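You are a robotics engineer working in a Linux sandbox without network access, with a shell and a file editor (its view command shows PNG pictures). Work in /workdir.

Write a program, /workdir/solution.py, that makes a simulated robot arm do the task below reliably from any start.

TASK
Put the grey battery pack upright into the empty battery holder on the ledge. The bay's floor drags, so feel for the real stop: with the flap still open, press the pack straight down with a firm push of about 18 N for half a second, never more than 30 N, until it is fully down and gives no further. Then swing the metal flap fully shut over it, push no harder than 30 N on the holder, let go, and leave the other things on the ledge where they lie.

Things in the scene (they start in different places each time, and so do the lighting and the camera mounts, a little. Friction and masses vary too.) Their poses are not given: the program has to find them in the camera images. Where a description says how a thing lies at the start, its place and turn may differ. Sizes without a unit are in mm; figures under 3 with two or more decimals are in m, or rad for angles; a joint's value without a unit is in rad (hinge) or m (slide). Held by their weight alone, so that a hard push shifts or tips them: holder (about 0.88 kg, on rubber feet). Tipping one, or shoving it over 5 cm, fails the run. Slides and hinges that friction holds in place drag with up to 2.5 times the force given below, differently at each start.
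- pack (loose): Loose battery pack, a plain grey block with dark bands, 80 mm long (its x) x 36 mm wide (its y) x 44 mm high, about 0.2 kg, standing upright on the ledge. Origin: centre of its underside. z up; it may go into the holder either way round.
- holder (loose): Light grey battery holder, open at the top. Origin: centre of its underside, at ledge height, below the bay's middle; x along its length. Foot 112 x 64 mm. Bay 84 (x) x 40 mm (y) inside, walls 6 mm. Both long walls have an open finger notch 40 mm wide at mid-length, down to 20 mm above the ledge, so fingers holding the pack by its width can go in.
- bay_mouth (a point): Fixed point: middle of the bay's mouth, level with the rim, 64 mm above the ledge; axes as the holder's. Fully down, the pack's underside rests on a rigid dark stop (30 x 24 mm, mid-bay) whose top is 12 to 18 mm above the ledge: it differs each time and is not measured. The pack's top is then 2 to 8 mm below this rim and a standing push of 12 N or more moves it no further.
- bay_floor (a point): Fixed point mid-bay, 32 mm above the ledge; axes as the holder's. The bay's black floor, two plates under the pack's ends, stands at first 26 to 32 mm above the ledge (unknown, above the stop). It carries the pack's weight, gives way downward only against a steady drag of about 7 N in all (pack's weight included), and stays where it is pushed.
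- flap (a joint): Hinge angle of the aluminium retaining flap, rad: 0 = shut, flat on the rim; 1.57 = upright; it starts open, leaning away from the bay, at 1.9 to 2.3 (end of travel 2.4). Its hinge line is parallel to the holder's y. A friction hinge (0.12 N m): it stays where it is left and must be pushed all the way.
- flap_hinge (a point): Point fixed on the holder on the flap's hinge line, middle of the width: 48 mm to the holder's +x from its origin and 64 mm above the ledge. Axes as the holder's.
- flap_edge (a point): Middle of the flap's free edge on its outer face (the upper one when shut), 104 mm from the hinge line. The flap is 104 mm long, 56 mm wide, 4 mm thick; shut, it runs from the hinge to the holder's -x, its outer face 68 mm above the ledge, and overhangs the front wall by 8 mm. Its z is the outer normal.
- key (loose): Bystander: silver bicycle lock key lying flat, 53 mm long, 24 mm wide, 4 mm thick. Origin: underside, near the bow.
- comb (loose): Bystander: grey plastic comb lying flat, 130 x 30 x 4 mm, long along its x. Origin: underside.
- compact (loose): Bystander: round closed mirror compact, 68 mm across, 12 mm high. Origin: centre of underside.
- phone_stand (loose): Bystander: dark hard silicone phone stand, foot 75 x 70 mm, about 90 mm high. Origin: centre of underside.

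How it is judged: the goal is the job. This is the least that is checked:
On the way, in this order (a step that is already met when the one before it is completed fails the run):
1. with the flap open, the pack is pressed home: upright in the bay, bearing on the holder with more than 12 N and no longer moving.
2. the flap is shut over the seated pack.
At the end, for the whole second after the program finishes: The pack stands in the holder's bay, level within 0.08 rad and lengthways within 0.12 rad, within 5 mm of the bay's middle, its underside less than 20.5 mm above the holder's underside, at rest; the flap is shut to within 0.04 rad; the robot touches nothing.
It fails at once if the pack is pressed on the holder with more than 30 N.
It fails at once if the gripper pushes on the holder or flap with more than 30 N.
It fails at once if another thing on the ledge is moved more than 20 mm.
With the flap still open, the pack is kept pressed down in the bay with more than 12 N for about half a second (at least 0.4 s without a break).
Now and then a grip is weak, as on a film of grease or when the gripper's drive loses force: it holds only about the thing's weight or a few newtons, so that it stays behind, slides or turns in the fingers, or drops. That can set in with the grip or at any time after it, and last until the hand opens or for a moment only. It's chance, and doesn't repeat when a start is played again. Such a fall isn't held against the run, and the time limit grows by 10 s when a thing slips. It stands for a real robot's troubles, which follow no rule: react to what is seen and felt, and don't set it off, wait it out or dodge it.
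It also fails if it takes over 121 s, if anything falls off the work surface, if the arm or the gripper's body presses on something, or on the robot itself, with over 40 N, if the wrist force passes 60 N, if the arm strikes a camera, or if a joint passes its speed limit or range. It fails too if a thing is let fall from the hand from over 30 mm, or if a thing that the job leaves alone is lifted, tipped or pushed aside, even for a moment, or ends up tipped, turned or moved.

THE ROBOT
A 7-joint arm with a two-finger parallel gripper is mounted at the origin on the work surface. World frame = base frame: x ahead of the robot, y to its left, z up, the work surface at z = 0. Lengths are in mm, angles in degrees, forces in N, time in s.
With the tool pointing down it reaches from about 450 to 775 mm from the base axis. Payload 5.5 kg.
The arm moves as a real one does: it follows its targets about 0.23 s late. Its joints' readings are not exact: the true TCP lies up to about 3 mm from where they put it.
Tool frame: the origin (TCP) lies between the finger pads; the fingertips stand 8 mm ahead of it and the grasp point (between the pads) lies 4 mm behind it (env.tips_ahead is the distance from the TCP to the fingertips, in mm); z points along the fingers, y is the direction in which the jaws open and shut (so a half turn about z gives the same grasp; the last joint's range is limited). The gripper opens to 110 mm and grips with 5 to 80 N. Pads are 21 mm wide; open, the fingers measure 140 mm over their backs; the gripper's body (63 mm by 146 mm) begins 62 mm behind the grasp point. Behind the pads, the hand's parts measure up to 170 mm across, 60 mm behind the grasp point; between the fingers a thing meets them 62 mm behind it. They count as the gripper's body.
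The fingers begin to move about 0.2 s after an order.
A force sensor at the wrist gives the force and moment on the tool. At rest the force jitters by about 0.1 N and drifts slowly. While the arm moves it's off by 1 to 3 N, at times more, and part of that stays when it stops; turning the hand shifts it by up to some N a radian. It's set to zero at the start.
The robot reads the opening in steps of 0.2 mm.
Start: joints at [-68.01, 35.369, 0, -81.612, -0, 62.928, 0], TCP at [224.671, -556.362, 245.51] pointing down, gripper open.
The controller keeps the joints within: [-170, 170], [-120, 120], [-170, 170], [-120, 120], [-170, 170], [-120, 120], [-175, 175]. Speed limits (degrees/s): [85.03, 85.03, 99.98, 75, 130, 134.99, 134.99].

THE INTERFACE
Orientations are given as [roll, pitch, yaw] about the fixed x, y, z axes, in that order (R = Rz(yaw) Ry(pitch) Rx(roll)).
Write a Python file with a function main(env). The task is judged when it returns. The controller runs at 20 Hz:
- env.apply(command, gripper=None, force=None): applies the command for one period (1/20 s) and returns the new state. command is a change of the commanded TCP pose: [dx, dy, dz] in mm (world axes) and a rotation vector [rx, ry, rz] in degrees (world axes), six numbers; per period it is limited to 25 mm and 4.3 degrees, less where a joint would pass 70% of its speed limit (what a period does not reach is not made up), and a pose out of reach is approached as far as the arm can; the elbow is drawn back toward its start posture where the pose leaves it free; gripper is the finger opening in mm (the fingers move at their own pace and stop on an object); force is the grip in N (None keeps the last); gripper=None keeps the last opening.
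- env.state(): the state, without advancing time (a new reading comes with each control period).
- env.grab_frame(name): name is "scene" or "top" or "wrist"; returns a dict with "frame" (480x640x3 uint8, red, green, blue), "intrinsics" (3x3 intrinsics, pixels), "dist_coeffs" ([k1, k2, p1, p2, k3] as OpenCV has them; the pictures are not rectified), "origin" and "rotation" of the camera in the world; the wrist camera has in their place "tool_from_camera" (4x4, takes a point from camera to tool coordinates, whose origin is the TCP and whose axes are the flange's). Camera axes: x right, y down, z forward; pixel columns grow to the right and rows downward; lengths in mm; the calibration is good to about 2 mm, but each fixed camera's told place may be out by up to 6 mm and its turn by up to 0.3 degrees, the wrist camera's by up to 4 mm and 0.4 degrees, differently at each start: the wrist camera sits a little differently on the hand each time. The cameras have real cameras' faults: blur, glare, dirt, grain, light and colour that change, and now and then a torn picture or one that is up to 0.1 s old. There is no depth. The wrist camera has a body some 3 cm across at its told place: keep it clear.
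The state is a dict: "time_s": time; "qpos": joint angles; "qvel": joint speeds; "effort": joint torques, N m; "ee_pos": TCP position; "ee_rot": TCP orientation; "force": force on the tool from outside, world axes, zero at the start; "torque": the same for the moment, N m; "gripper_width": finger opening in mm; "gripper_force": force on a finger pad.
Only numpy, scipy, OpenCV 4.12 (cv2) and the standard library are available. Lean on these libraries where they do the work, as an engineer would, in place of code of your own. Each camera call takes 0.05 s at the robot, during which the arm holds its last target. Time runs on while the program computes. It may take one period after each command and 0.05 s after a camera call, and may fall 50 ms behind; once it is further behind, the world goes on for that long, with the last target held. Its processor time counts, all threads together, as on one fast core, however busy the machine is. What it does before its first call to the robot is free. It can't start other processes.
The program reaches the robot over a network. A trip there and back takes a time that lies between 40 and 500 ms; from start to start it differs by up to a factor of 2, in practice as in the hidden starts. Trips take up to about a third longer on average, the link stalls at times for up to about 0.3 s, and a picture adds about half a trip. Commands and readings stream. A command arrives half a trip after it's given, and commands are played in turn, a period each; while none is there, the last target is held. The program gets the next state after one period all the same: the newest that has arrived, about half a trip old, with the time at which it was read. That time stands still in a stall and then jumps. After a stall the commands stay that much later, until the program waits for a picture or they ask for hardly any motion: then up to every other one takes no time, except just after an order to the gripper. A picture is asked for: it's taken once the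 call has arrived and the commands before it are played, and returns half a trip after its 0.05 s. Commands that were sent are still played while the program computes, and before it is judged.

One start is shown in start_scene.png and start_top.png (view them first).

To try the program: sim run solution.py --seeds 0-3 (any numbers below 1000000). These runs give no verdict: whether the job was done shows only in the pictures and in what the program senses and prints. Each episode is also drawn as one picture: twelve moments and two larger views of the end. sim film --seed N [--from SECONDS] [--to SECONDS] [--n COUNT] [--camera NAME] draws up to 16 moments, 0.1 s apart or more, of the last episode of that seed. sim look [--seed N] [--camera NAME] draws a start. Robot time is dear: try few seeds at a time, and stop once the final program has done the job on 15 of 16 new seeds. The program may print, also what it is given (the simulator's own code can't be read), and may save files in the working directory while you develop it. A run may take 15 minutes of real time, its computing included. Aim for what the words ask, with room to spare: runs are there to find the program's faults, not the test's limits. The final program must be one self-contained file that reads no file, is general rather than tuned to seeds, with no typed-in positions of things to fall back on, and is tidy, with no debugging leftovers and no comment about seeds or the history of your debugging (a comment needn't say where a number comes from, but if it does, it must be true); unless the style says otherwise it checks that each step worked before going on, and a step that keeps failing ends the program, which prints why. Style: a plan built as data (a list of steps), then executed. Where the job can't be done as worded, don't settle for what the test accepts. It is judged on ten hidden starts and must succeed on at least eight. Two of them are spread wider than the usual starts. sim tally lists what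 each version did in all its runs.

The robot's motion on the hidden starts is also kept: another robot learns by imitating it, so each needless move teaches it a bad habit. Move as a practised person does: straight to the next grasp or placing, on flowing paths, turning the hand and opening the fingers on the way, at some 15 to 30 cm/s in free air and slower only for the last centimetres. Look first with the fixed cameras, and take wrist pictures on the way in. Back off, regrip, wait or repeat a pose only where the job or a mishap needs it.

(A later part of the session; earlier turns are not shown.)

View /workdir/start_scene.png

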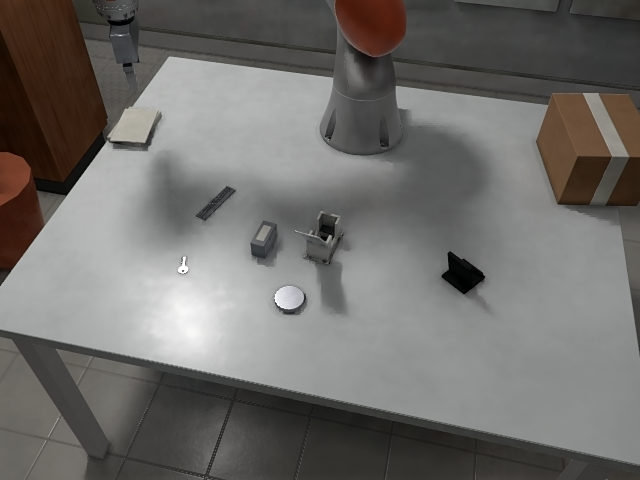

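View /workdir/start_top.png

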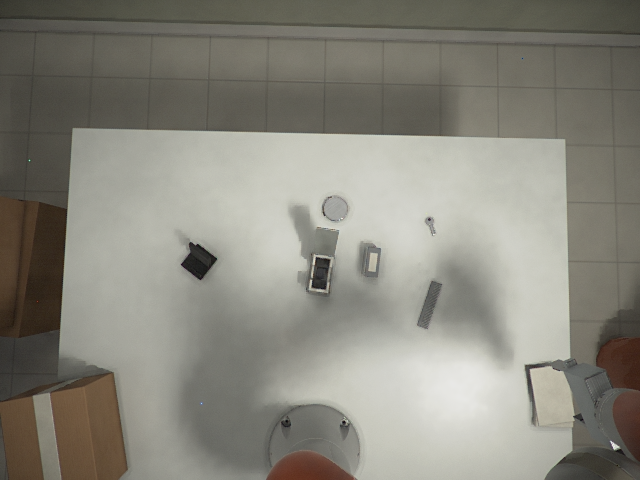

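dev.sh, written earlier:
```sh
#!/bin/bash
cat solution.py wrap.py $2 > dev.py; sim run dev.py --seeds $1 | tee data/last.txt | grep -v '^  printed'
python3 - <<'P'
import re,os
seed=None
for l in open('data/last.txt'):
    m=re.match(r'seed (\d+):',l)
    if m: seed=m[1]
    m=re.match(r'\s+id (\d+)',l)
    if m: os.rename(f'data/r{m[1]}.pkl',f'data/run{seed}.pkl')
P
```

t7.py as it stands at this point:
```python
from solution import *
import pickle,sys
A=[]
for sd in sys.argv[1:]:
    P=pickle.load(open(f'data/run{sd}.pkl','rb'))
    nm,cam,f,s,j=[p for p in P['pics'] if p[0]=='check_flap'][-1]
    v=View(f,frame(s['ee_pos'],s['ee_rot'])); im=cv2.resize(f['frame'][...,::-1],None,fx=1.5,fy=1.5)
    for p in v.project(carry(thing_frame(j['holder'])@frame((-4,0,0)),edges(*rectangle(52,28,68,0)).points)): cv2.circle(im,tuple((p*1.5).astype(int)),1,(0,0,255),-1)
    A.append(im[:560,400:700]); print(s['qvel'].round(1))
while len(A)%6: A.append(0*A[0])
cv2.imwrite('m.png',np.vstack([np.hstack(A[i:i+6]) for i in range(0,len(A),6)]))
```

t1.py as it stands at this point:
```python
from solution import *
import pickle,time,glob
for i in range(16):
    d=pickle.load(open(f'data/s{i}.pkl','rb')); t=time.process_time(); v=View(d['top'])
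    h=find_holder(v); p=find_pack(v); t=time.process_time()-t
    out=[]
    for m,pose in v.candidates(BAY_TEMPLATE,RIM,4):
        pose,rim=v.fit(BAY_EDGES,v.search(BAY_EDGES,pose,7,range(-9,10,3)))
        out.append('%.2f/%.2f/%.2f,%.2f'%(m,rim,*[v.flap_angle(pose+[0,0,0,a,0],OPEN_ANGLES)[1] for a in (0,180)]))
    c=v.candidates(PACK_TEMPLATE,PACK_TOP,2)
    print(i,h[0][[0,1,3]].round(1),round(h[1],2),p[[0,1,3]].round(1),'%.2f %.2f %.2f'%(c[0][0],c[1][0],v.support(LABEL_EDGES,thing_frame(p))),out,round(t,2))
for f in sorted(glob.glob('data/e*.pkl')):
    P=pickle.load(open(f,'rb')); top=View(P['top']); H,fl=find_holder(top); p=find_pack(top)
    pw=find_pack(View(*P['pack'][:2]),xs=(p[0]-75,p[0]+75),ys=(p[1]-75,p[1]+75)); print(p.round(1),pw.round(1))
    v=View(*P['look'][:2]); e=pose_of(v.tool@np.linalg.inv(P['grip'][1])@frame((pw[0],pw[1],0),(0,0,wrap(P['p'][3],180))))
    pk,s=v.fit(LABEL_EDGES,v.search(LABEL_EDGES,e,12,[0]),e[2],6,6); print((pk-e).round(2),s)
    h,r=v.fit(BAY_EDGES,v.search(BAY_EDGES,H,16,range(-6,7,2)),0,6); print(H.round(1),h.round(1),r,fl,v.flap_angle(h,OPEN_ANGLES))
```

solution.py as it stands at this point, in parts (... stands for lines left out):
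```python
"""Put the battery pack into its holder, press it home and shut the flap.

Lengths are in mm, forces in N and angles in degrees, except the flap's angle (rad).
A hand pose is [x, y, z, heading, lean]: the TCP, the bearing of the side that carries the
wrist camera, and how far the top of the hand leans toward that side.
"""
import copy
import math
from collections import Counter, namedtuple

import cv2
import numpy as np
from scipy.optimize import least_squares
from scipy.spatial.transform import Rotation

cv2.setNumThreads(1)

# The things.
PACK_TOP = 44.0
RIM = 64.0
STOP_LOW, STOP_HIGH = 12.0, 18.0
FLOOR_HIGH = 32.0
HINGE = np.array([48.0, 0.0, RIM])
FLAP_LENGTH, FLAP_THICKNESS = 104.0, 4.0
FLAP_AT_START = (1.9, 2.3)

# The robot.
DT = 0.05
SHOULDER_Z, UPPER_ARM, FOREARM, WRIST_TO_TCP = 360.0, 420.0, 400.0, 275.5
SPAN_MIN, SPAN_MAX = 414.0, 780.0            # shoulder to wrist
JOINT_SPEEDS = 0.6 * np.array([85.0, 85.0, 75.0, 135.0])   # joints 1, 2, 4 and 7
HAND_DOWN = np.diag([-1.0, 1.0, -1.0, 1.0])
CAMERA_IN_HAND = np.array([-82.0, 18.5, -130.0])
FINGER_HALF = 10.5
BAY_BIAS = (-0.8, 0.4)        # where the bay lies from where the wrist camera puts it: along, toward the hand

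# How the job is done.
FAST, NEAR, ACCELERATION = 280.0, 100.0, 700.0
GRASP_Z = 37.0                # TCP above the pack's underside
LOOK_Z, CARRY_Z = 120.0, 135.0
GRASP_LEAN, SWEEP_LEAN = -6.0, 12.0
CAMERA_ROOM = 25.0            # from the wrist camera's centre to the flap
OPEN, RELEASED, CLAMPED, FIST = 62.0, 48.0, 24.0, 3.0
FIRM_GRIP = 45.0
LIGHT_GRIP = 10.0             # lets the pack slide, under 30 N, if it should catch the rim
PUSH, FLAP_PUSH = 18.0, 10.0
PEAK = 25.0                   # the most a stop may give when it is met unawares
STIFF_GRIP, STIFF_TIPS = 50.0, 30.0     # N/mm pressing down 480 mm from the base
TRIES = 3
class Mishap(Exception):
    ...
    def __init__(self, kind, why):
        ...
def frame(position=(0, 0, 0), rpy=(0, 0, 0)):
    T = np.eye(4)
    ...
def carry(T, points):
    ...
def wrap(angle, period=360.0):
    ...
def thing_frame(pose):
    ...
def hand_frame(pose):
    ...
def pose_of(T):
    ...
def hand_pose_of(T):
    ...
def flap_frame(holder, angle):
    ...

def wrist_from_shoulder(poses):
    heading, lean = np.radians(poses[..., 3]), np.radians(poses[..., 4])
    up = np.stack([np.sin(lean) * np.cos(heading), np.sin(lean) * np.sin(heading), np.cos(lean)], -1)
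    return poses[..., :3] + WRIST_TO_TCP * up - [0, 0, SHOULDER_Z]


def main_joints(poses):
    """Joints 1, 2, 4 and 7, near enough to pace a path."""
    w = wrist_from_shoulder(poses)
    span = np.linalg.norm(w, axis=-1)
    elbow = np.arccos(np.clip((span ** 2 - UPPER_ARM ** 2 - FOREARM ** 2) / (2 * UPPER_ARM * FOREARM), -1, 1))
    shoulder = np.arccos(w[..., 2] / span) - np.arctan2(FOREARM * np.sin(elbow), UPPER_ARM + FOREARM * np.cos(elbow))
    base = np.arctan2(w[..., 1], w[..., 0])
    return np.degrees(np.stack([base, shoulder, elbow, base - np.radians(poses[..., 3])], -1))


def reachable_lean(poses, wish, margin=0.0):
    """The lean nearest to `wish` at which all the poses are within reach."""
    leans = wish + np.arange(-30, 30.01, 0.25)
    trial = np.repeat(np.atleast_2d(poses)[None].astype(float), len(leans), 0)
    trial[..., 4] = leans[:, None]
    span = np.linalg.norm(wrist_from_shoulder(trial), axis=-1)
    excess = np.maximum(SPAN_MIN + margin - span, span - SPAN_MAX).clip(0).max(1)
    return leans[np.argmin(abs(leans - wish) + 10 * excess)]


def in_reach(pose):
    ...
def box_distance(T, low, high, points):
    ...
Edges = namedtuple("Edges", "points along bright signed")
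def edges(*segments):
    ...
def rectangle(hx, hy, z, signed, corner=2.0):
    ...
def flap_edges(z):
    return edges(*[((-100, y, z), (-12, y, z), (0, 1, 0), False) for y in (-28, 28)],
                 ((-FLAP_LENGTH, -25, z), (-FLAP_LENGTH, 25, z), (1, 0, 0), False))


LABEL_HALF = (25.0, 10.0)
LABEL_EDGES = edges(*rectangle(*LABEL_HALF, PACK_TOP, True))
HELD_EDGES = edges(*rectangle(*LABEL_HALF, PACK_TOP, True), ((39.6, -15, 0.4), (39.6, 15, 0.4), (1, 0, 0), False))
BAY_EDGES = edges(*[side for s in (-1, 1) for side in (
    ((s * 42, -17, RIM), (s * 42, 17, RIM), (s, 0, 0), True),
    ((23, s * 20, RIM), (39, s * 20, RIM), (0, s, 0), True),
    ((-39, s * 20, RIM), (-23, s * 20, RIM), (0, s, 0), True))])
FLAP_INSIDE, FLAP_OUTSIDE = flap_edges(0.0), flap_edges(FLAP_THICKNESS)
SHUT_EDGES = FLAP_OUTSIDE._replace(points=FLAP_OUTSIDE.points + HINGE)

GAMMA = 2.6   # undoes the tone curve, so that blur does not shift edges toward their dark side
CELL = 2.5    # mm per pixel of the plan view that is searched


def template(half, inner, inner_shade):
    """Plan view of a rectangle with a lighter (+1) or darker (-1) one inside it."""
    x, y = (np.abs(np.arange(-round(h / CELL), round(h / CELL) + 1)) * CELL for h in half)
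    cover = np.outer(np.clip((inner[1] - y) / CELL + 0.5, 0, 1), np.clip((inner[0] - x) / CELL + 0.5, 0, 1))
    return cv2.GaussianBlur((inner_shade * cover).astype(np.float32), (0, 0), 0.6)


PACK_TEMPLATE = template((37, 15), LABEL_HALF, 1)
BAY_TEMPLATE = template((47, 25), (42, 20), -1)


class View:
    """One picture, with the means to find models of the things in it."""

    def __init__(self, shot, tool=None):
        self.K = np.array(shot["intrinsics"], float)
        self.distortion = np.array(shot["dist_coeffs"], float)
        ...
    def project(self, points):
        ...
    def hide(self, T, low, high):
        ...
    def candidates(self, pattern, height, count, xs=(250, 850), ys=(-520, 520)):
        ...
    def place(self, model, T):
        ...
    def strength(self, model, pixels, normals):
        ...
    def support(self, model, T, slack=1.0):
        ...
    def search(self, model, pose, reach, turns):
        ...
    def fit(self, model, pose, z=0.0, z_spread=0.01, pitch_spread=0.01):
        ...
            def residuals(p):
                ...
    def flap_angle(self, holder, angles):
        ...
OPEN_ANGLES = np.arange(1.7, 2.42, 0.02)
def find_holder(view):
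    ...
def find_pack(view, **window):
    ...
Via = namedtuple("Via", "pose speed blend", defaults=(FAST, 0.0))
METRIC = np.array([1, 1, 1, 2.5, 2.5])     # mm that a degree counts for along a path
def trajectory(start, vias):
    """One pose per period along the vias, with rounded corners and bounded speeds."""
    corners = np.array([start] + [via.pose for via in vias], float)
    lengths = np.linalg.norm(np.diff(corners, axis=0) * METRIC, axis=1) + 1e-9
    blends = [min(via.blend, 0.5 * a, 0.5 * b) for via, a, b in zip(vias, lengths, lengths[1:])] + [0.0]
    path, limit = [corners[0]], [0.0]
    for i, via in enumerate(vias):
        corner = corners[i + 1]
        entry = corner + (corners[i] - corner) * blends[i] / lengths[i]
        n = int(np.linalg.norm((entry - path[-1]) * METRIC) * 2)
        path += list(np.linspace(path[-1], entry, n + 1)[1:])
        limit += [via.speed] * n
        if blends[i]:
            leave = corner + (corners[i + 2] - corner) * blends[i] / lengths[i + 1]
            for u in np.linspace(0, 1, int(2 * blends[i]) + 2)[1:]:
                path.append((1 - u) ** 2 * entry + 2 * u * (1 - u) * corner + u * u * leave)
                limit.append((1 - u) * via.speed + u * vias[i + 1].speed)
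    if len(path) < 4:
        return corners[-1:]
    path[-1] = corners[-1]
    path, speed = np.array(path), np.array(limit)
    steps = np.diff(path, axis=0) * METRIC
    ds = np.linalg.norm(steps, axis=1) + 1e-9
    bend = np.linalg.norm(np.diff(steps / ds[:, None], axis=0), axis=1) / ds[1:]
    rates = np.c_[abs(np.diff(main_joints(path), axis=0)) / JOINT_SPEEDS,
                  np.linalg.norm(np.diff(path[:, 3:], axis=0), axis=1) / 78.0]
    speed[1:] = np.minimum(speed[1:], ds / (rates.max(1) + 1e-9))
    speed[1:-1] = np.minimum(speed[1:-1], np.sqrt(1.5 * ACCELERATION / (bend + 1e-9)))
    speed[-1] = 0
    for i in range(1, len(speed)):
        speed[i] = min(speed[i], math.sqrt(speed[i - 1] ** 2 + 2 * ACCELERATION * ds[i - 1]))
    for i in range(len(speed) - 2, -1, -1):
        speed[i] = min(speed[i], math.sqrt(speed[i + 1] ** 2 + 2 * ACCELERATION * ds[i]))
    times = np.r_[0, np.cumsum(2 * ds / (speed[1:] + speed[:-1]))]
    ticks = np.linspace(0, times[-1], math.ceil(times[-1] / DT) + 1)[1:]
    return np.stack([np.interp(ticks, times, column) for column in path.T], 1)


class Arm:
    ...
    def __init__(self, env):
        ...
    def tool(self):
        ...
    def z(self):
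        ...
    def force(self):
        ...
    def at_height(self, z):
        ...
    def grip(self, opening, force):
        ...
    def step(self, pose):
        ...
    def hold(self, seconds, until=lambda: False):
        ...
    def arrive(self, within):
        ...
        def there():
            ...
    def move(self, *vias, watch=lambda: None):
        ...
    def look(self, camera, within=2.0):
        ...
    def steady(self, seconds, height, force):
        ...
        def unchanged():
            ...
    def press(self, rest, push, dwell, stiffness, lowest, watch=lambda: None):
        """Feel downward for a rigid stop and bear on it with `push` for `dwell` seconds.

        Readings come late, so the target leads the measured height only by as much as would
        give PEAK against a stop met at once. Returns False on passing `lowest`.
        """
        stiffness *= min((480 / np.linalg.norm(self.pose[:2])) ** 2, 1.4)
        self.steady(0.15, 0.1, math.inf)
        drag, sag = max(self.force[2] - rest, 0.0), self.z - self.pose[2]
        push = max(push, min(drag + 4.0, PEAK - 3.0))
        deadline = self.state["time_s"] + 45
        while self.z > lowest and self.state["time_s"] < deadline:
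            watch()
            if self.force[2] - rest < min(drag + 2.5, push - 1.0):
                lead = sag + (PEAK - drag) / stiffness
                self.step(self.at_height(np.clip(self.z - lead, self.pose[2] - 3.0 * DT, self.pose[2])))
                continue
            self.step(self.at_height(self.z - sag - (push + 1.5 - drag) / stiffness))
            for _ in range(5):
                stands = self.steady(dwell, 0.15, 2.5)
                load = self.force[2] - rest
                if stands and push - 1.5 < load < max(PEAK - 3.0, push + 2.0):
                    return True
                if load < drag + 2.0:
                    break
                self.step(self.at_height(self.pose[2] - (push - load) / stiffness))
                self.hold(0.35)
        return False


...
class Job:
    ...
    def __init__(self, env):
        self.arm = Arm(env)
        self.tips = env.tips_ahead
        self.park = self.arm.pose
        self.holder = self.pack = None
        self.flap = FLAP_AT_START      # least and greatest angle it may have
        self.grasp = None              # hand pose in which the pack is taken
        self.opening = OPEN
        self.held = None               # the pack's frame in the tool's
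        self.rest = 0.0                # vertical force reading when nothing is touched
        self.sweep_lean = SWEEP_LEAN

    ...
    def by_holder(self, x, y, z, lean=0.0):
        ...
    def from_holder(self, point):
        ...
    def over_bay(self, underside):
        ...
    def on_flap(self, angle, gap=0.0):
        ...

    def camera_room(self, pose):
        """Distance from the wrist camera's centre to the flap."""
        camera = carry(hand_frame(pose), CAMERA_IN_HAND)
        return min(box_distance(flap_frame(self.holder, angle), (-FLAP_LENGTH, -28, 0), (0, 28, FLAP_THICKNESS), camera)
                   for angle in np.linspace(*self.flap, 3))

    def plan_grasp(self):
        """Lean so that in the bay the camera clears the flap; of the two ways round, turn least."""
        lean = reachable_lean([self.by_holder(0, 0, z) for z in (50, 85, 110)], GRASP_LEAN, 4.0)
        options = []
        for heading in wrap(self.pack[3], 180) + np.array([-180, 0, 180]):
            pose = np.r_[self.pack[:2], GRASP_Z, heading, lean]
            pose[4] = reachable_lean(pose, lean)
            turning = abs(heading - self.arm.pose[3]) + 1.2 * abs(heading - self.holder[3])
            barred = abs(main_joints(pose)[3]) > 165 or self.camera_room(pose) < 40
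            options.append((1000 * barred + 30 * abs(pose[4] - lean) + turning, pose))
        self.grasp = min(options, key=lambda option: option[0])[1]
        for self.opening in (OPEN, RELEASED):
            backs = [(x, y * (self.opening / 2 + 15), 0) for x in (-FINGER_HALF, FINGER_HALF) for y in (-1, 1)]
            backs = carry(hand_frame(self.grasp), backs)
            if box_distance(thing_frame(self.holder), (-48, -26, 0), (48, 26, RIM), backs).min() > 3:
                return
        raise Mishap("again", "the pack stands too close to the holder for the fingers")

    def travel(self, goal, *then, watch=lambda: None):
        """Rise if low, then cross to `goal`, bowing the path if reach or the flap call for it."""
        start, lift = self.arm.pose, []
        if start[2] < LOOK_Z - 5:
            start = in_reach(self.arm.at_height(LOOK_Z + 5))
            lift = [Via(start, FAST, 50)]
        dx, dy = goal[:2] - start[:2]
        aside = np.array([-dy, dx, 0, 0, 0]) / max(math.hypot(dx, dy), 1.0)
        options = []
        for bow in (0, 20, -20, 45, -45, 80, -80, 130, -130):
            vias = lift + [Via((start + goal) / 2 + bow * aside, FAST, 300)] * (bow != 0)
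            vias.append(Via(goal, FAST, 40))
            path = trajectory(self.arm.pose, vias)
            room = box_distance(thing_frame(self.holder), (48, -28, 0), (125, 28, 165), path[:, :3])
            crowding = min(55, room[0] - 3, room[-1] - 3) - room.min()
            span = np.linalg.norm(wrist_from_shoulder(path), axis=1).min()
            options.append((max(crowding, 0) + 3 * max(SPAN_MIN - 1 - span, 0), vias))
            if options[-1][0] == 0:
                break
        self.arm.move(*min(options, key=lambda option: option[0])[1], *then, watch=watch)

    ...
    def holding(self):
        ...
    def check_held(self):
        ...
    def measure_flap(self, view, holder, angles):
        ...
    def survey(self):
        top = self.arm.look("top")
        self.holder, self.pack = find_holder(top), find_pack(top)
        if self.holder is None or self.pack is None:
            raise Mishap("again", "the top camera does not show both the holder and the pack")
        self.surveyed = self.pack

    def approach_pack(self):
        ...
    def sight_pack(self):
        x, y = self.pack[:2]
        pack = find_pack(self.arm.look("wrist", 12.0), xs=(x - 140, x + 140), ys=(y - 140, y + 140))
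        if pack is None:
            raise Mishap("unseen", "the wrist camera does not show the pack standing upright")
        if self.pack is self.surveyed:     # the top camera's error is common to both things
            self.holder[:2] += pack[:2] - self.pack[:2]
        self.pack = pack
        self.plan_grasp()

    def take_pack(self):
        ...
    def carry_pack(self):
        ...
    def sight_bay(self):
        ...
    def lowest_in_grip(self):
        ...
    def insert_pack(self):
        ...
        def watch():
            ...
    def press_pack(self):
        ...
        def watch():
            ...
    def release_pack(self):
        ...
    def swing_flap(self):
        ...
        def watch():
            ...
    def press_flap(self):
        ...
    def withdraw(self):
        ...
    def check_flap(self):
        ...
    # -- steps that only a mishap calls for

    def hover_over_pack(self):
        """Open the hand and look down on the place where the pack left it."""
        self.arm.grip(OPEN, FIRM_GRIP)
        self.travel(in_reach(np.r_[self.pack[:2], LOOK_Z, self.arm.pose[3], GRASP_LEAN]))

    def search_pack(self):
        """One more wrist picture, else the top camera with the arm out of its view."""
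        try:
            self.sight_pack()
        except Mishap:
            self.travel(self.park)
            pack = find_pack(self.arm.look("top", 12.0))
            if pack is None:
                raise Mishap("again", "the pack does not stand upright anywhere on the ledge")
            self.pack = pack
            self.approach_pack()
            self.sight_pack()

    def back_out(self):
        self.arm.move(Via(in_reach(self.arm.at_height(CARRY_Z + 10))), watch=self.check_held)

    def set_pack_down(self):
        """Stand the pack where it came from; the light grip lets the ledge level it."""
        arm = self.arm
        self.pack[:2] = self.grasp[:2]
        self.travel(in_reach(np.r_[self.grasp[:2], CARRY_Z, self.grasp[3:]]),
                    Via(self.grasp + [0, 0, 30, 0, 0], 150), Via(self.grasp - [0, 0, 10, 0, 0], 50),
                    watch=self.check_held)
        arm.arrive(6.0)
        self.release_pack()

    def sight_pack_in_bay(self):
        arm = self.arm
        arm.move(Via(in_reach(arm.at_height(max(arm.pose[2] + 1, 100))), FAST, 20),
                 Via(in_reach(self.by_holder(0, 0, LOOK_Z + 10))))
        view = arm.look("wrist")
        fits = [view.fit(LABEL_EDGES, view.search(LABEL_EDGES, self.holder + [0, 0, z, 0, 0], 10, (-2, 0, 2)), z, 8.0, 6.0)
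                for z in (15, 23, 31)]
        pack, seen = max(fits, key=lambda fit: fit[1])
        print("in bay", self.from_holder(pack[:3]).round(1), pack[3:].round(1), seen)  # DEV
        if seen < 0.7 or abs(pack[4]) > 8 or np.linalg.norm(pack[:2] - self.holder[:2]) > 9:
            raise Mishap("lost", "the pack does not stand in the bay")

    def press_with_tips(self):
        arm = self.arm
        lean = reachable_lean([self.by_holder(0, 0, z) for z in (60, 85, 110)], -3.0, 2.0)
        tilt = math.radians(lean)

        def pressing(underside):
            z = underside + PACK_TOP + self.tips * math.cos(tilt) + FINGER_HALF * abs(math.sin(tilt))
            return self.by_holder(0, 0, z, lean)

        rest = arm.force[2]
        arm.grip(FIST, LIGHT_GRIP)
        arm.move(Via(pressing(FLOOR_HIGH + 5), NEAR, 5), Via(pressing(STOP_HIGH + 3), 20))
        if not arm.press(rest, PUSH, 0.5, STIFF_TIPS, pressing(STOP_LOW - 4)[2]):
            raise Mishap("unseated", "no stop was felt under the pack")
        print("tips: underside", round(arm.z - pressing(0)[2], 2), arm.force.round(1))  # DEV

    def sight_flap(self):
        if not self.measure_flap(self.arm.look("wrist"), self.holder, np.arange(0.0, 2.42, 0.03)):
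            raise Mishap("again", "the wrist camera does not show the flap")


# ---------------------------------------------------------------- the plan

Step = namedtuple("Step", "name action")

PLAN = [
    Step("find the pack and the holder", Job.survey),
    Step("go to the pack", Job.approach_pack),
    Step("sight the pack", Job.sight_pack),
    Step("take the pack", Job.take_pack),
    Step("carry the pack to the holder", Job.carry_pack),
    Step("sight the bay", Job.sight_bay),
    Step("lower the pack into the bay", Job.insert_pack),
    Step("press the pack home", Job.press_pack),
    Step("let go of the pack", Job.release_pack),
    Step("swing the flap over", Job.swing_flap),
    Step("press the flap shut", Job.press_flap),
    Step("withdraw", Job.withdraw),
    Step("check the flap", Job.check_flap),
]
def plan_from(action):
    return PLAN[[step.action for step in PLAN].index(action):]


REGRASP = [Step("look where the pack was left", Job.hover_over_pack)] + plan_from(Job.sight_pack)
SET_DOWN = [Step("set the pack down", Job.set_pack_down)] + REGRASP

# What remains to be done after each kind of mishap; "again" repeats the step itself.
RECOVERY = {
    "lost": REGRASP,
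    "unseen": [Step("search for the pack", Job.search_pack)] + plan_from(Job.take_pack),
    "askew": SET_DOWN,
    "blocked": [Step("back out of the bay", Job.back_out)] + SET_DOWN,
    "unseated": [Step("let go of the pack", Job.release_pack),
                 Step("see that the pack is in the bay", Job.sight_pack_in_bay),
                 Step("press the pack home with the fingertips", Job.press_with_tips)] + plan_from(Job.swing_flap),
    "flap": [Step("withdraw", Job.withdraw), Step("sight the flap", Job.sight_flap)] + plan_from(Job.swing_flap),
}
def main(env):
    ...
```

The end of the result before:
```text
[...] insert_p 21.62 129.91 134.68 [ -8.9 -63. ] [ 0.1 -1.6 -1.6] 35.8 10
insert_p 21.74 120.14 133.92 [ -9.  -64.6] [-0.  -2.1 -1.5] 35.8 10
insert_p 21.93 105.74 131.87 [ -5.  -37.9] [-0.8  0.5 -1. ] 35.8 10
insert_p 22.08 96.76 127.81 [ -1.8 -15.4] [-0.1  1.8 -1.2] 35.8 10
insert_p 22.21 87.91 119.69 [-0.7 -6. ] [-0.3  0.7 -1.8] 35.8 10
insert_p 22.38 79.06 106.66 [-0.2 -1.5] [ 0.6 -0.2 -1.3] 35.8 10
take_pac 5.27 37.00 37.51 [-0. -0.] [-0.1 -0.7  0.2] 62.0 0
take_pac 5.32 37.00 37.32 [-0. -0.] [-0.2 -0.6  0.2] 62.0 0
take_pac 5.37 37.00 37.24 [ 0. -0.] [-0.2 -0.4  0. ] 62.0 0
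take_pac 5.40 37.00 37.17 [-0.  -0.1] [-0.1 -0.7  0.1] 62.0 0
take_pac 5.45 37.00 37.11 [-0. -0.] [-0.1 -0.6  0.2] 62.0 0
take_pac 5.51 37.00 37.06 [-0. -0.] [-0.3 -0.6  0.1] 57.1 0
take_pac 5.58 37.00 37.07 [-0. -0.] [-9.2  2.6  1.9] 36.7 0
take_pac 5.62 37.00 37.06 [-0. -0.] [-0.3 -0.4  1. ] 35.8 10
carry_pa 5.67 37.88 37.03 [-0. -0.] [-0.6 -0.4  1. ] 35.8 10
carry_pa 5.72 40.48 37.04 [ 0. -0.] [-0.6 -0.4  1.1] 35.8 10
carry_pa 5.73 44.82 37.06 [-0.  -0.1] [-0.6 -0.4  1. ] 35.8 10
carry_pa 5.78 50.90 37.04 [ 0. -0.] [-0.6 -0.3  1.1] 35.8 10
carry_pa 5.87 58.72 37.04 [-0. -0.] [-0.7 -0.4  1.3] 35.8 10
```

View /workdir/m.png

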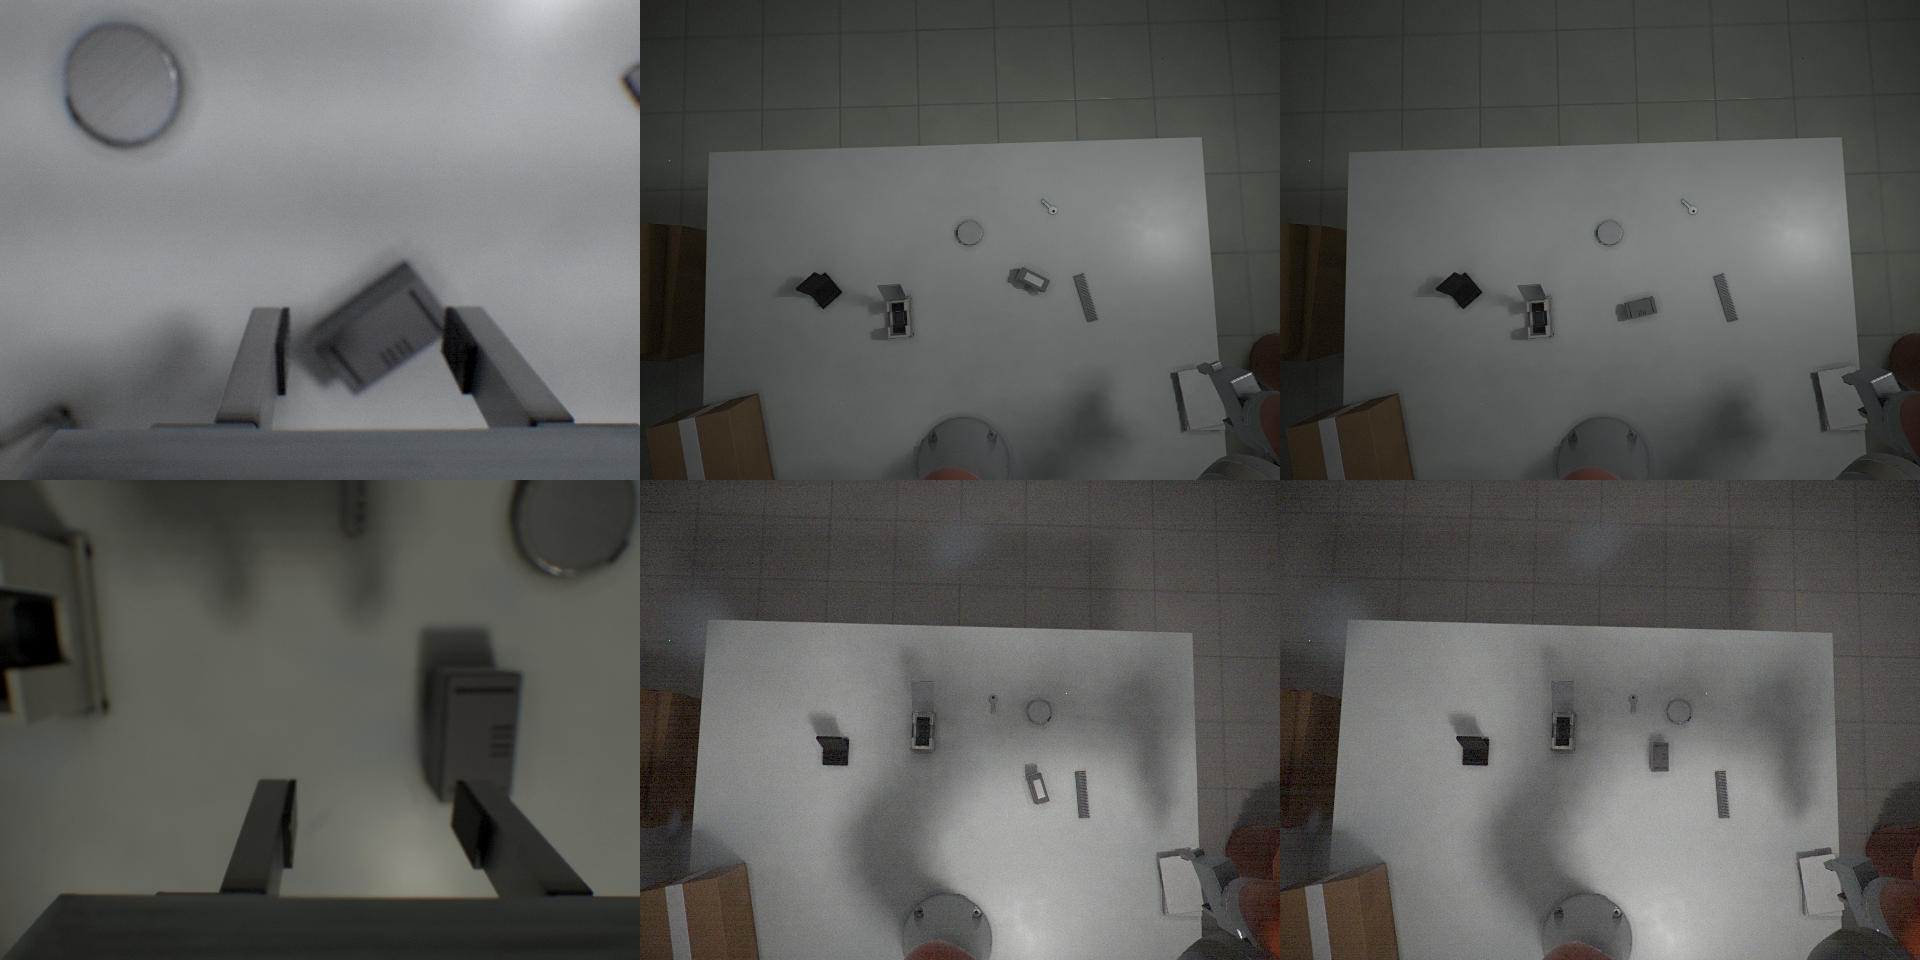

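```bash
cd /workdir; cat > t11.py <<'E'
from solution import *
import pickle
T=template((46,28),(40,22),-1); SIDE=edges(*rectangle(39.5,21.5,36,False))
A=[]
def rect(v,f,T,hx,hy,st=.15):
    xs=np.arange(-hx,hx,st); ys=np.arange(hy,-hy,-st)
    px=v.project(carry(T,np.stack(np.broadcast_arrays(xs[None],ys[:,None],0),-1))).astype(np.float32)
    im=cv2.remap(f['frame'][...,::-1],px,None,cv2.INTER_CUBIC); return cv2.normalize(im,None,0,255,cv2.NORM_MINMAX)
for sd in (30,31):
    P=pickle.load(open(f'data/run{sd}.pkl','rb'))['pics']
    c=View(P[-1][2]).candidates(T,36,4); print([(round(m,2),p[[0,1,3]].round()) for m,p in c])
    nm,cam,f,s,j=P[2]; v=View(f,frame(s['ee_pos'],s['ee_rot'])); x,y=s['ee_pos'][:2]; print(x,y)
    c=v.candidates(T,36,3,xs=(x-140,x+140),ys=(y-140,y+140)); print([(round(m,2),p[[0,1,3]].round()) for m,p in c])
    p,seen=max([v.fit(SIDE,v.search(SIDE,q,10,range(-10,11,2))) for m,q in c],key=lambda a:a[1]); print(p.round(1),seen)
    A.append(rect(v,f,thing_frame(p)@frame((0,0,36)),60,40))
P=pickle.load(open('data/s0.pkl','rb')); B=[]
for i in (0,2,7):
    P=pickle.load(open(f'data/s{i}.pkl','rb')); p=find_pack(View(P['top'])); v=View(P['scene'])
    u=v.project(p[:3]+[0,0,22]).astype(int); B.append(cv2.resize(cv2.normalize(P['scene']['frame'][u[1]-30:u[1]+30,u[0]-30:u[0]+30,::-1].copy(),None,0,255,cv2.NORM_MINMAX),(533,533),interpolation=cv2.INTER_CUBIC))
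cv2.imwrite('m.png',np.vstack([np.hstack(A)[:,:1599],np.hstack(B)]))
E
python3 t11.py
```

View /workdir/m.png

```text
[(0.83, array([400., -90., -80.])), (0.74, array([385., 158.,   0.])), (0.66, array([ 400., -345.,   20.])), (0.65, array([450., 348., -50.]))]
457.6370391495061 -111.5126186884027
[(0.58, array([525., -62.,  70.])), (0.56, array([ 505., -107.,   70.])), (0.56, array([ 420., -104.,  -60.]))]
[ 418.1 -109.3    0.   -68.1    0. ] 0.7321516264733442
[(0.83, array([568.,  80.,   0.])), (0.82, array([ 505., -188.,    0.])), (0.71, array([510., 302.,   0.])), (0.64, array([ 380., -360.,    0.]))]
492.7846747192173 -118.98510149088622
[(0.66, array([ 523., -176.,    0.])), (0.6, array([ 448., -201.,   30.])), (0.56, array([438., -61., -10.]))]
[ 524.7 -176.1   -0.     1.6    0. ] 0.6789663628850405
```

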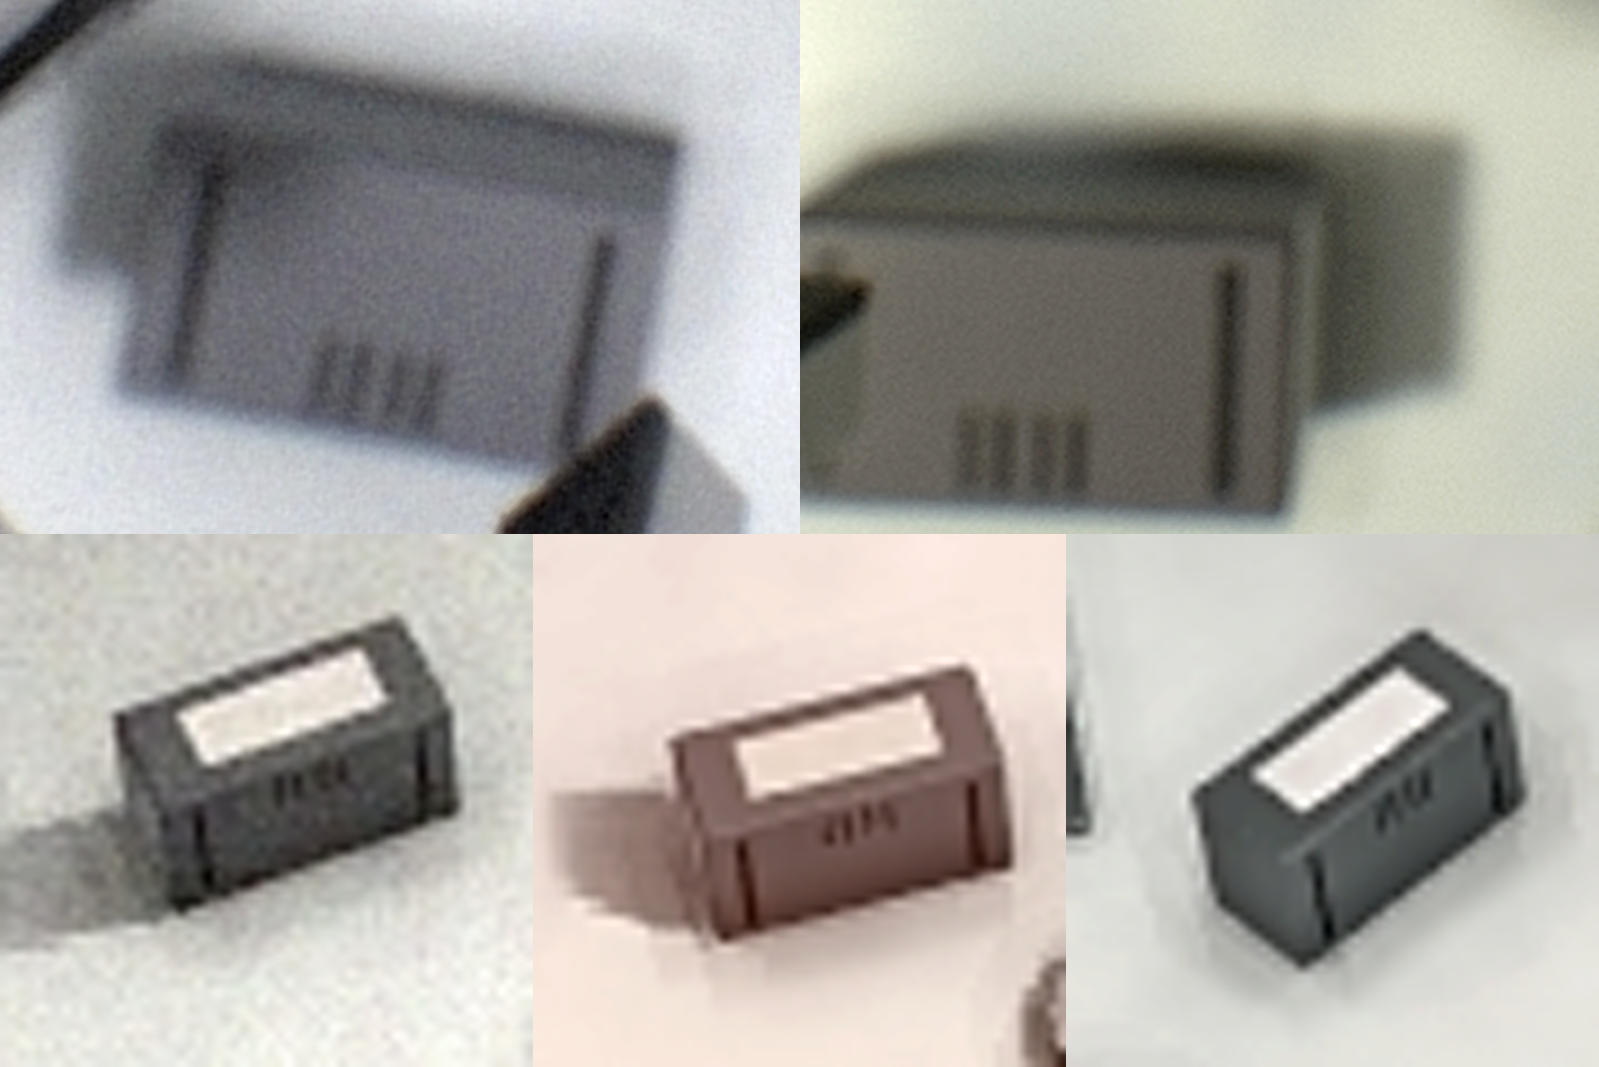

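```bash
cd /workdir; python3 - <<'E'
s=open('solution.py').read()
def R(a,b):
    global s
    assert s.count(a)==1,a
    s=s.replace(a,b)
def between(a,b,new):
    global s
    i=s.index(a); j=s.index(b,i); s=s[:i]+new+s[j:]
R("PACK_TOP = 44.0\n","PACK_WIDTH, PACK_TOP = 36.0, 44.0\n")
R("JOINT_SPEEDS = 0.6 * np.array([85.0, 85.0, 75.0, 135.0])   # joints 1, 2, 4 and 7\n",
  "JOINT_RANGES = np.array([160.0, 115.0, 120.0, 160.0, 115.0, 165.0])       # all but the third joint\nJOINT_SPEEDS = 0.6 * np.array([85.0, 85.0, 75.0, 130.0, 135.0, 135.0])\n")
R("CAMERA_ROOM = 25.0 ","CAMERA_ROOM = 23.0 ")
R("OPEN, RELEASED, CLAMPED, FIST = 62.0,","WIDE, OPEN, RELEASED, CLAMPED, FIST = 102.0, 62.0,")
between("def main_joints","def reachable_lean",'''def joints(poses):
    """Joint angles with the third joint at zero, near enough to pace and vet a path."""
    poses = np.atleast_2d(poses)
    w = wrist_from_shoulder(poses)
    span = np.linalg.norm(w, axis=1)
    elbow = np.arccos(np.clip((span ** 2 - UPPER_ARM ** 2 - FOREARM ** 2) / (2 * UPPER_ARM * FOREARM), -1, 1))
    shoulder = np.arccos(w[:, 2] / span) - np.arctan2(FOREARM * np.sin(elbow), UPPER_ARM + FOREARM * np.cos(elbow))
    base, shoulder, elbow = np.degrees([np.arctan2(w[:, 1], w[:, 0]), shoulder, elbow])
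    forearm = Rotation.from_euler("ZY", np.c_[base, shoulder + elbow], degrees=True)
    hand = Rotation.from_euler("ZY", poses[:, 3:] + [0, 180], degrees=True)
    wrist = (forearm.inv() * hand).as_euler("ZYZ", degrees=True)
    twist = base - poses[:, 3]
    return np.c_[base, shoulder, elbow, wrist[:, :2], twist + wrap(wrist[:, 2] - twist)]


''')
R("np.diff(main_joints(path), axis=0)","np.diff(joints(path), axis=0)")
R('''FLAP_INSIDE, FLAP_OUTSIDE =''','''# A pack on its side, its top toward +y: outline, two long dark bands, and four short ones by the top.
SIDE_EDGES = edges(*rectangle(39.5, 21.5, PACK_WIDTH, False), *[
    ((x + s * 1.5, low, PACK_WIDTH), (x + s * 1.5, 17, PACK_WIDTH), (s, 0, 0), True)
    for x, low in ((-30, -16), (-8, 8), (-2.7, 8), (2.7, 8), (8, 8), (30, -16)) for s in (-1, 1)])
UNDERSIDE_EDGES = edges(*rectangle(39.5, 17.5, PACK_TOP, False))
FLAP_INSIDE, FLAP_OUTSIDE =''')
R('''BAY_TEMPLATE = template((47, 25), (42, 20), -1)
''','''BAY_TEMPLATE = template((47, 25), (42, 20), -1)
BLOCK_TEMPLATE = template((46, 27), (40, 21), -1)
''')
R('''        push = max(push, min(drag + 4.0, PEAK - 3.0))
        deadline = self.state["time_s"] + 45
        while self.z > lowest and self.state["time_s"] < deadline:
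            watch()
''','''        deadline = self.state["time_s"] + 45
        while self.z > lowest and self.state["time_s"] < deadline:
            watch()
            push = max(push, min(drag + 4.0, PEAK - 3.0))
''')
R('''            for _ in range(5):
                stands = self.steady(dwell, 0.15, 2.5)
                load = self.force[2] - rest
                if stands and push - 1.5 < load < max(PEAK - 3.0, push + 2.0):
                    return True
                if load < drag + 2.0:
                    break
''','''            load = drag + 1.0
            for _ in range(6):
                stands = self.steady(dwell, 0.15, 2.5)
                before, load = load, self.force[2] - rest
                if stands and push - 1.5 < load < max(PEAK - 3.0, push + 2.0):
                    return True
                if load < min(before + 0.7, push - 1.5):      # it gives way: that was drag, not the stop
                    drag, sag = max(load, 0.0), max(self.z - self.pose[2], 0.0)
                    break
''')
between("    def plan_grasp","    def travel",'''    def hand_room(self, pose, opening):
        """Clearance of fingers, hand, camera and wrist from the ledge, the holder and the flap."""
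        parts = [(x, y * (opening / 2 + 15), self.tips, 0) for x in (-FINGER_HALF, FINGER_HALF) for y in (-1, 1)]
        parts += [(x, y, z, 2) for x in (-31.5, 31.5) for y in (-80, -40, 0, 40, 80) for z in (-66, -100, -135)]
        parts = np.array(parts + [(*CAMERA_IN_HAND, 25), (0, 0, -180, 60), (0, 0, -WRIST_TO_TCP, 90)])
        points = carry(hand_frame(pose), parts[:, :3])
        gaps = [points[:, 2], box_distance(thing_frame(self.holder), (-48, -26, 0), (48, 26, RIM), points)]
        gaps += [box_distance(flap_frame(self.holder, angle), *FLAP_BOX, points) for angle in self.flap]
        return (np.min(gaps, 0) - parts[:, 3]).min()

    def plan_grasp(self):
        """Lean so that in the bay the camera clears the flap; of the two ways round, turn least."""
        lean = reachable_lean([self.by_holder(0, 0, z) for z in (50, 85, 110)], GRASP_LEAN, 4.0)
        options = []
        for heading, opening in itertools.product(wrap(self.pack[3], 180) + np.array([-180, 0, 180]), (OPEN, RELEASED)):
            pose = np.r_[self.pack[:2], GRASP_Z, heading, lean]
            pose[4] = reachable_lean(pose, lean)
            turning = abs(heading - self.arm.pose[3]) + 1.2 * abs(heading - self.holder[3])
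            if abs(joints(pose)[0, -1]) < JOINT_RANGES[-1] and self.hand_room(pose, opening) > 2.5:
                options.append((30 * abs(pose[4] - lean) + turning - opening, pose, opening))
        if not options:
            raise Mishap("again", "the pack stands too close to the holder for the hand")
        _, self.grasp, self.opening = min(options, key=lambda option: option[0])

    def plan_roll(self, fallen, height, width, tops):
        """Hand poses that take a fallen pack by its ends and roll the face that looks toward
        one of the bearings `tops` upward, past its balance, on the spot where the pack first stood."""
        options = []
        for top, flip, lean, turn in itertools.product(tops, (-1, 0, 1), (25, 10, -5), (-270, -90, 90, 270)):
            sign, bearing = (1 if flip == 0 else -1), math.radians(top)
            take = np.r_[fallen[:2] + 6 * np.array([math.cos(bearing), math.sin(bearing)]),
                         height - 12, wrap(top) + 180 * flip, sign * lean]
            put = np.r_[self.home[:2], width / 2 + 7, self.home[3] + turn, sign * (lean - 72)]
            poses = np.vstack([take, np.linspace(np.r_[take[:2], LOOK_Z, take[3:]], np.r_[put[:2], LOOK_Z, put[3:]], 9), put])
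            span, q = np.linalg.norm(wrist_from_shoulder(poses), axis=1), joints(poses)
            if SPAN_MIN + 10 < span.min() and span.max() < SPAN_MAX and (abs(q) < JOINT_RANGES).all() and q[:, 4].min() > 15:
                room = min(self.hand_room(pose, WIDE) for pose in poses)
                effort = abs(np.diff(np.vstack([joints(self.arm.pose), q]), axis=0)).sum()
                if room > 5:
                    options.append((effort, take, put))
        if not options:
            raise Mishap("again", "there is no room to stand the fallen pack up")
        return min(options, key=lambda option: option[0])[1:]

''')
R("box_distance(flap_frame(self.holder, angle), (-FLAP_LENGTH, -28, 0), (0, 28, FLAP_THICKNESS), camera)\n                   for","box_distance(flap_frame(self.holder, angle), *FLAP_BOX, camera) for")
R("FLAP_AT_START =","FLAP_BOX = ((-FLAP_LENGTH, -28, 0), (0, 28, FLAP_THICKNESS))\nFLAP_AT_START =")
R("import copy\n","import copy\nimport itertools\n")
R('''        self.surveyed = self.pack
''','''        self.first_view = top
''')
R('''        if self.pack is self.surveyed:     # the top camera's error is common to both things
            self.holder[:2] += pack[:2] - self.pack[:2]
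''','''        if self.home is None:     # the top camera's error is common to both things
            self.holder[:2] += pack[:2] - self.pack[:2]
            self.home = pack.copy()
''')
R('''        self.holder = self.pack = None
''','''        self.holder = self.pack = None
        self.home = None               # where the pack first stood
        self.first_view = None
''')
R('self.arm.look("wrist", 12.0), xs','self.arm.look("wrist", 7.0), xs')
between("    def search_pack","    def back_out",'''    def search_pack(self):
        """Take the arm out of the top camera's view and look for the pack, upright or fallen."""
        self.travel(self.park)
        top = self.arm.look("top", 12.0)
        pack = find_pack(top)
        if pack is not None:
            self.pack = pack
            return
        if self.home is None:
            raise Mishap("again", "the top camera no longer shows the pack")
        known = [pose for _, pose in self.first_view.candidates(BLOCK_TEMPLATE, 40, 6)
                 if np.linalg.norm(pose[:2] - self.home[:2]) > 35]
        for match, pose in top.candidates(BLOCK_TEMPLATE, 40, 6):
            if match > 0.55 and all(np.linalg.norm(pose[:2] - old[:2]) > 20 for old in known):
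                self.pack = pose
                raise Mishap("fallen", "the pack has fallen over")
        raise Mishap("again", "the pack is nowhere to be seen")

    def sight_fallen_pack(self):
        arm = self.arm
        arm.grip(WIDE, LIGHT_GRIP)
        self.travel(in_reach(np.r_[self.pack[:2], LOOK_Z, wrap(self.pack[3] + 90, 180), 0]))
        view = arm.look("wrist")

        def match(model, turn):
            return view.fit(model, view.search(model, self.pack + [0, 0, 0, turn, 0], 20, range(-12, 13, 3)))

        pose, seen = max(match(SIDE_EDGES, 0), match(SIDE_EDGES, 180), key=lambda fit: fit[1])
        print("side", pose.round(1), match(SIDE_EDGES, 0)[1], match(SIDE_EDGES, 180)[1], "under", match(UNDERSIDE_EDGES, 0))  # DEV
        if seen > 0.6:
            self.roll = self.plan_roll(pose, PACK_WIDTH, PACK_TOP, [pose[3] + 90])
            return
        pose, seen = match(UNDERSIDE_EDGES, 0)
        if seen < 0.6:
            raise Mishap("again", "the wrist camera does not show how the pack lies")
        self.roll = self.plan_roll(pose, PACK_TOP, PACK_WIDTH, [pose[3] + 90, pose[3] - 90])

    def roll_pack(self):
        arm, (take, put) = self.arm, self.roll
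        over_take, over_put = (np.r_[pose[:2], LOOK_Z, pose[3:]] for pose in self.roll)

        def holding():
            return 75 < arm.state["gripper_width"] < 86 and arm.state["gripper_force"] > 1

        def watch():
            if arm.state["gripper_width"] < 75:
                raise Mishap("unseen", "the pack has left the fingers")

        arm.move(Via(over_take, FAST, 20), Via(take, NEAR))
        arm.arrive(6.0)
        arm.grip(OPEN, 2 * LIGHT_GRIP)
        if not arm.hold(1.5, until=holding):
            raise Mishap("unseen", "the fingers did not close on the pack's ends")
        arm.move(Via(over_take, 200, 40), Via(over_put, 200, 30), Via(put + [0, 0, 7, 0, 0], 80), watch=watch)
        arm.grip(OPEN, 0.6 * LIGHT_GRIP)
        arm.hold(0.3)
        arm.move(Via(put, 25))
        arm.arrive(2.0)
        arm.grip(WIDE, LIGHT_GRIP)
        arm.hold(1.5, until=lambda: arm.state["gripper_width"] > 95)
        self.pack = self.home.copy()
        arm.move(Via(over_put, FAST, 30), Via(in_reach(np.r_[put[:2], LOOK_Z, put[3], 0])))

''')
R('''        self.held = None  ''','''        self.roll = None               # hand poses that take and put down a fallen pack
        self.held = None  ''')
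R('''    "unseen": [Step("search for the pack", Job.search_pack)] + plan_from(Job.take_pack),
''','''    "unseen": [Step("search for the pack", Job.search_pack)] + plan_from(Job.approach_pack),
    "fallen": [Step("sight the fallen pack", Job.sight_fallen_pack),
               Step("stand the pack up", Job.roll_pack)] + plan_from(Job.approach_pack),
''')
R('''        self.travel(self.park)
''','''        self.arm.grip(WIDE, LIGHT_GRIP)
        self.travel(self.park)
''')
R("Via(pressing(STOP_HIGH + 3), 20)","Via(pressing(STOP_HIGH + 2.5), 20)")
R("self.grasp - [0, 0, 10, 0, 0]","self.grasp - [0, 0, 4, 0, 0]")
open('solution.py','w').write(s)
E
F="grep -v -e drawn -e ^....id";./dev.sh 30,31 f_drop.py | $F
```

```text
seed 30: ran (33.8 s, 0.63 s of it while the program computed)
  peaks (forces smoothed over 0.04 s; joint_speed as a share of its limit): {'wrist_N': 17.8, 'joint_speed': 0.58}
    Mishap in 'carry the pack to the holder': the pack has left the fingers.
    pack [-0.0, 0.91, -1.19, -0.06, 0.17] 1.0 holder [391.6, 163.3, -0.8, 2.0, -0.0] [-2.1, 6.2, -0.8, -0.8, -0.0] 1.0 flap [1.95 0.79]
    seated: underside 17.98 force [-3.3 -1.3 18.3] room 25 lean -1.3
    flap -0.93 [-0.8 -0.9 10.2] lean 12.0
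    shut 1.0
    Done: the pack is pressed home and the flap is shut.
    survey@0.0 approach_pack@0.7 sight_pack@2.8 take_pack@4.0 carry_pack@6.0 hover_over_pack@7.0 sight_pack@7.8 take_pack@9.0 carry_pack@11.5 sight_bay@13.8 insert_pack@15.2 press_pack@17.3 release_pack@22.6 swing_flap@23.2 press_flap@26.2 withdraw@30.7 check_flap@31.3
    {'press_pack': 18.0, 'release_pack': 16.8, 'press_flap': 11.7, 'withdraw': 9.4}
seed 31: ran (57.51 s, 1.02 s of it while the program computed)
  peaks (forces smoothed over 0.04 s; joint_speed as a share of its limit): {'wrist_N': 18.72, 'joint_speed': 0.6}
    Mishap in 'carry the pack to the holder': the pack has left the fingers.
    Mishap in 'sight the pack': the wrist camera does not show the pack standing upright.
    Mishap in 'search for the pack': the pack has fallen over.
    side [ 489.9 -195.7    0.   197.1   -0. ] 0.798525895850435 0.8997433564617481 under (array([ 4.91473221e+02, -1.94446142e+02, -1.31180729e-04,  1.73512758e+01,
           -8.12499500e-05]), 0.6900133032526247)
    pack [0.13, -1.68, 1.55, -0.31, -0.41] 0.99 holder [566.9, 77.8, 1.0, -1.5, -0.0] [2.6, 1.0, 1.0, -0.1, -0.0] 1.0 flap [2.3  0.76]
    seated: underside 13.03 force [-5.3 -0.9 19.5] room 63 lean -6.0
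    flap -1.15 [-0.7 -0.9 14.1] lean 12.0
    shut 1.0
    Done: the pack is pressed home and the flap is shut.
    survey@0.0 approach_pack@0.6 sight_pack@2.6 take_pack@3.8 carry_pack@5.8 hover_over_pack@7.4 sight_pack@8.3 search_pack@9.7 sight_fallen_pack@13.4 roll_pack@17.0 approach_pack@27.3 sight_pack@28.8 take_pack@29.8 carry_pack@31.9 sight_bay@33.6 insert_pack@34.9 press_pack@36.9 release_pack@46.3 swing_flap@46.9 press_flap@50.7 withdraw@54.4 check_flap@55.0
    {'carry_pack': 5.0, 'roll_pack': 10.5, 'press_pack': 19.3, 'release_pack': 18.0, 'swing_flap': 8.8, 'press_flap': 16.0, 'withdraw': 13.0}
2 run
```

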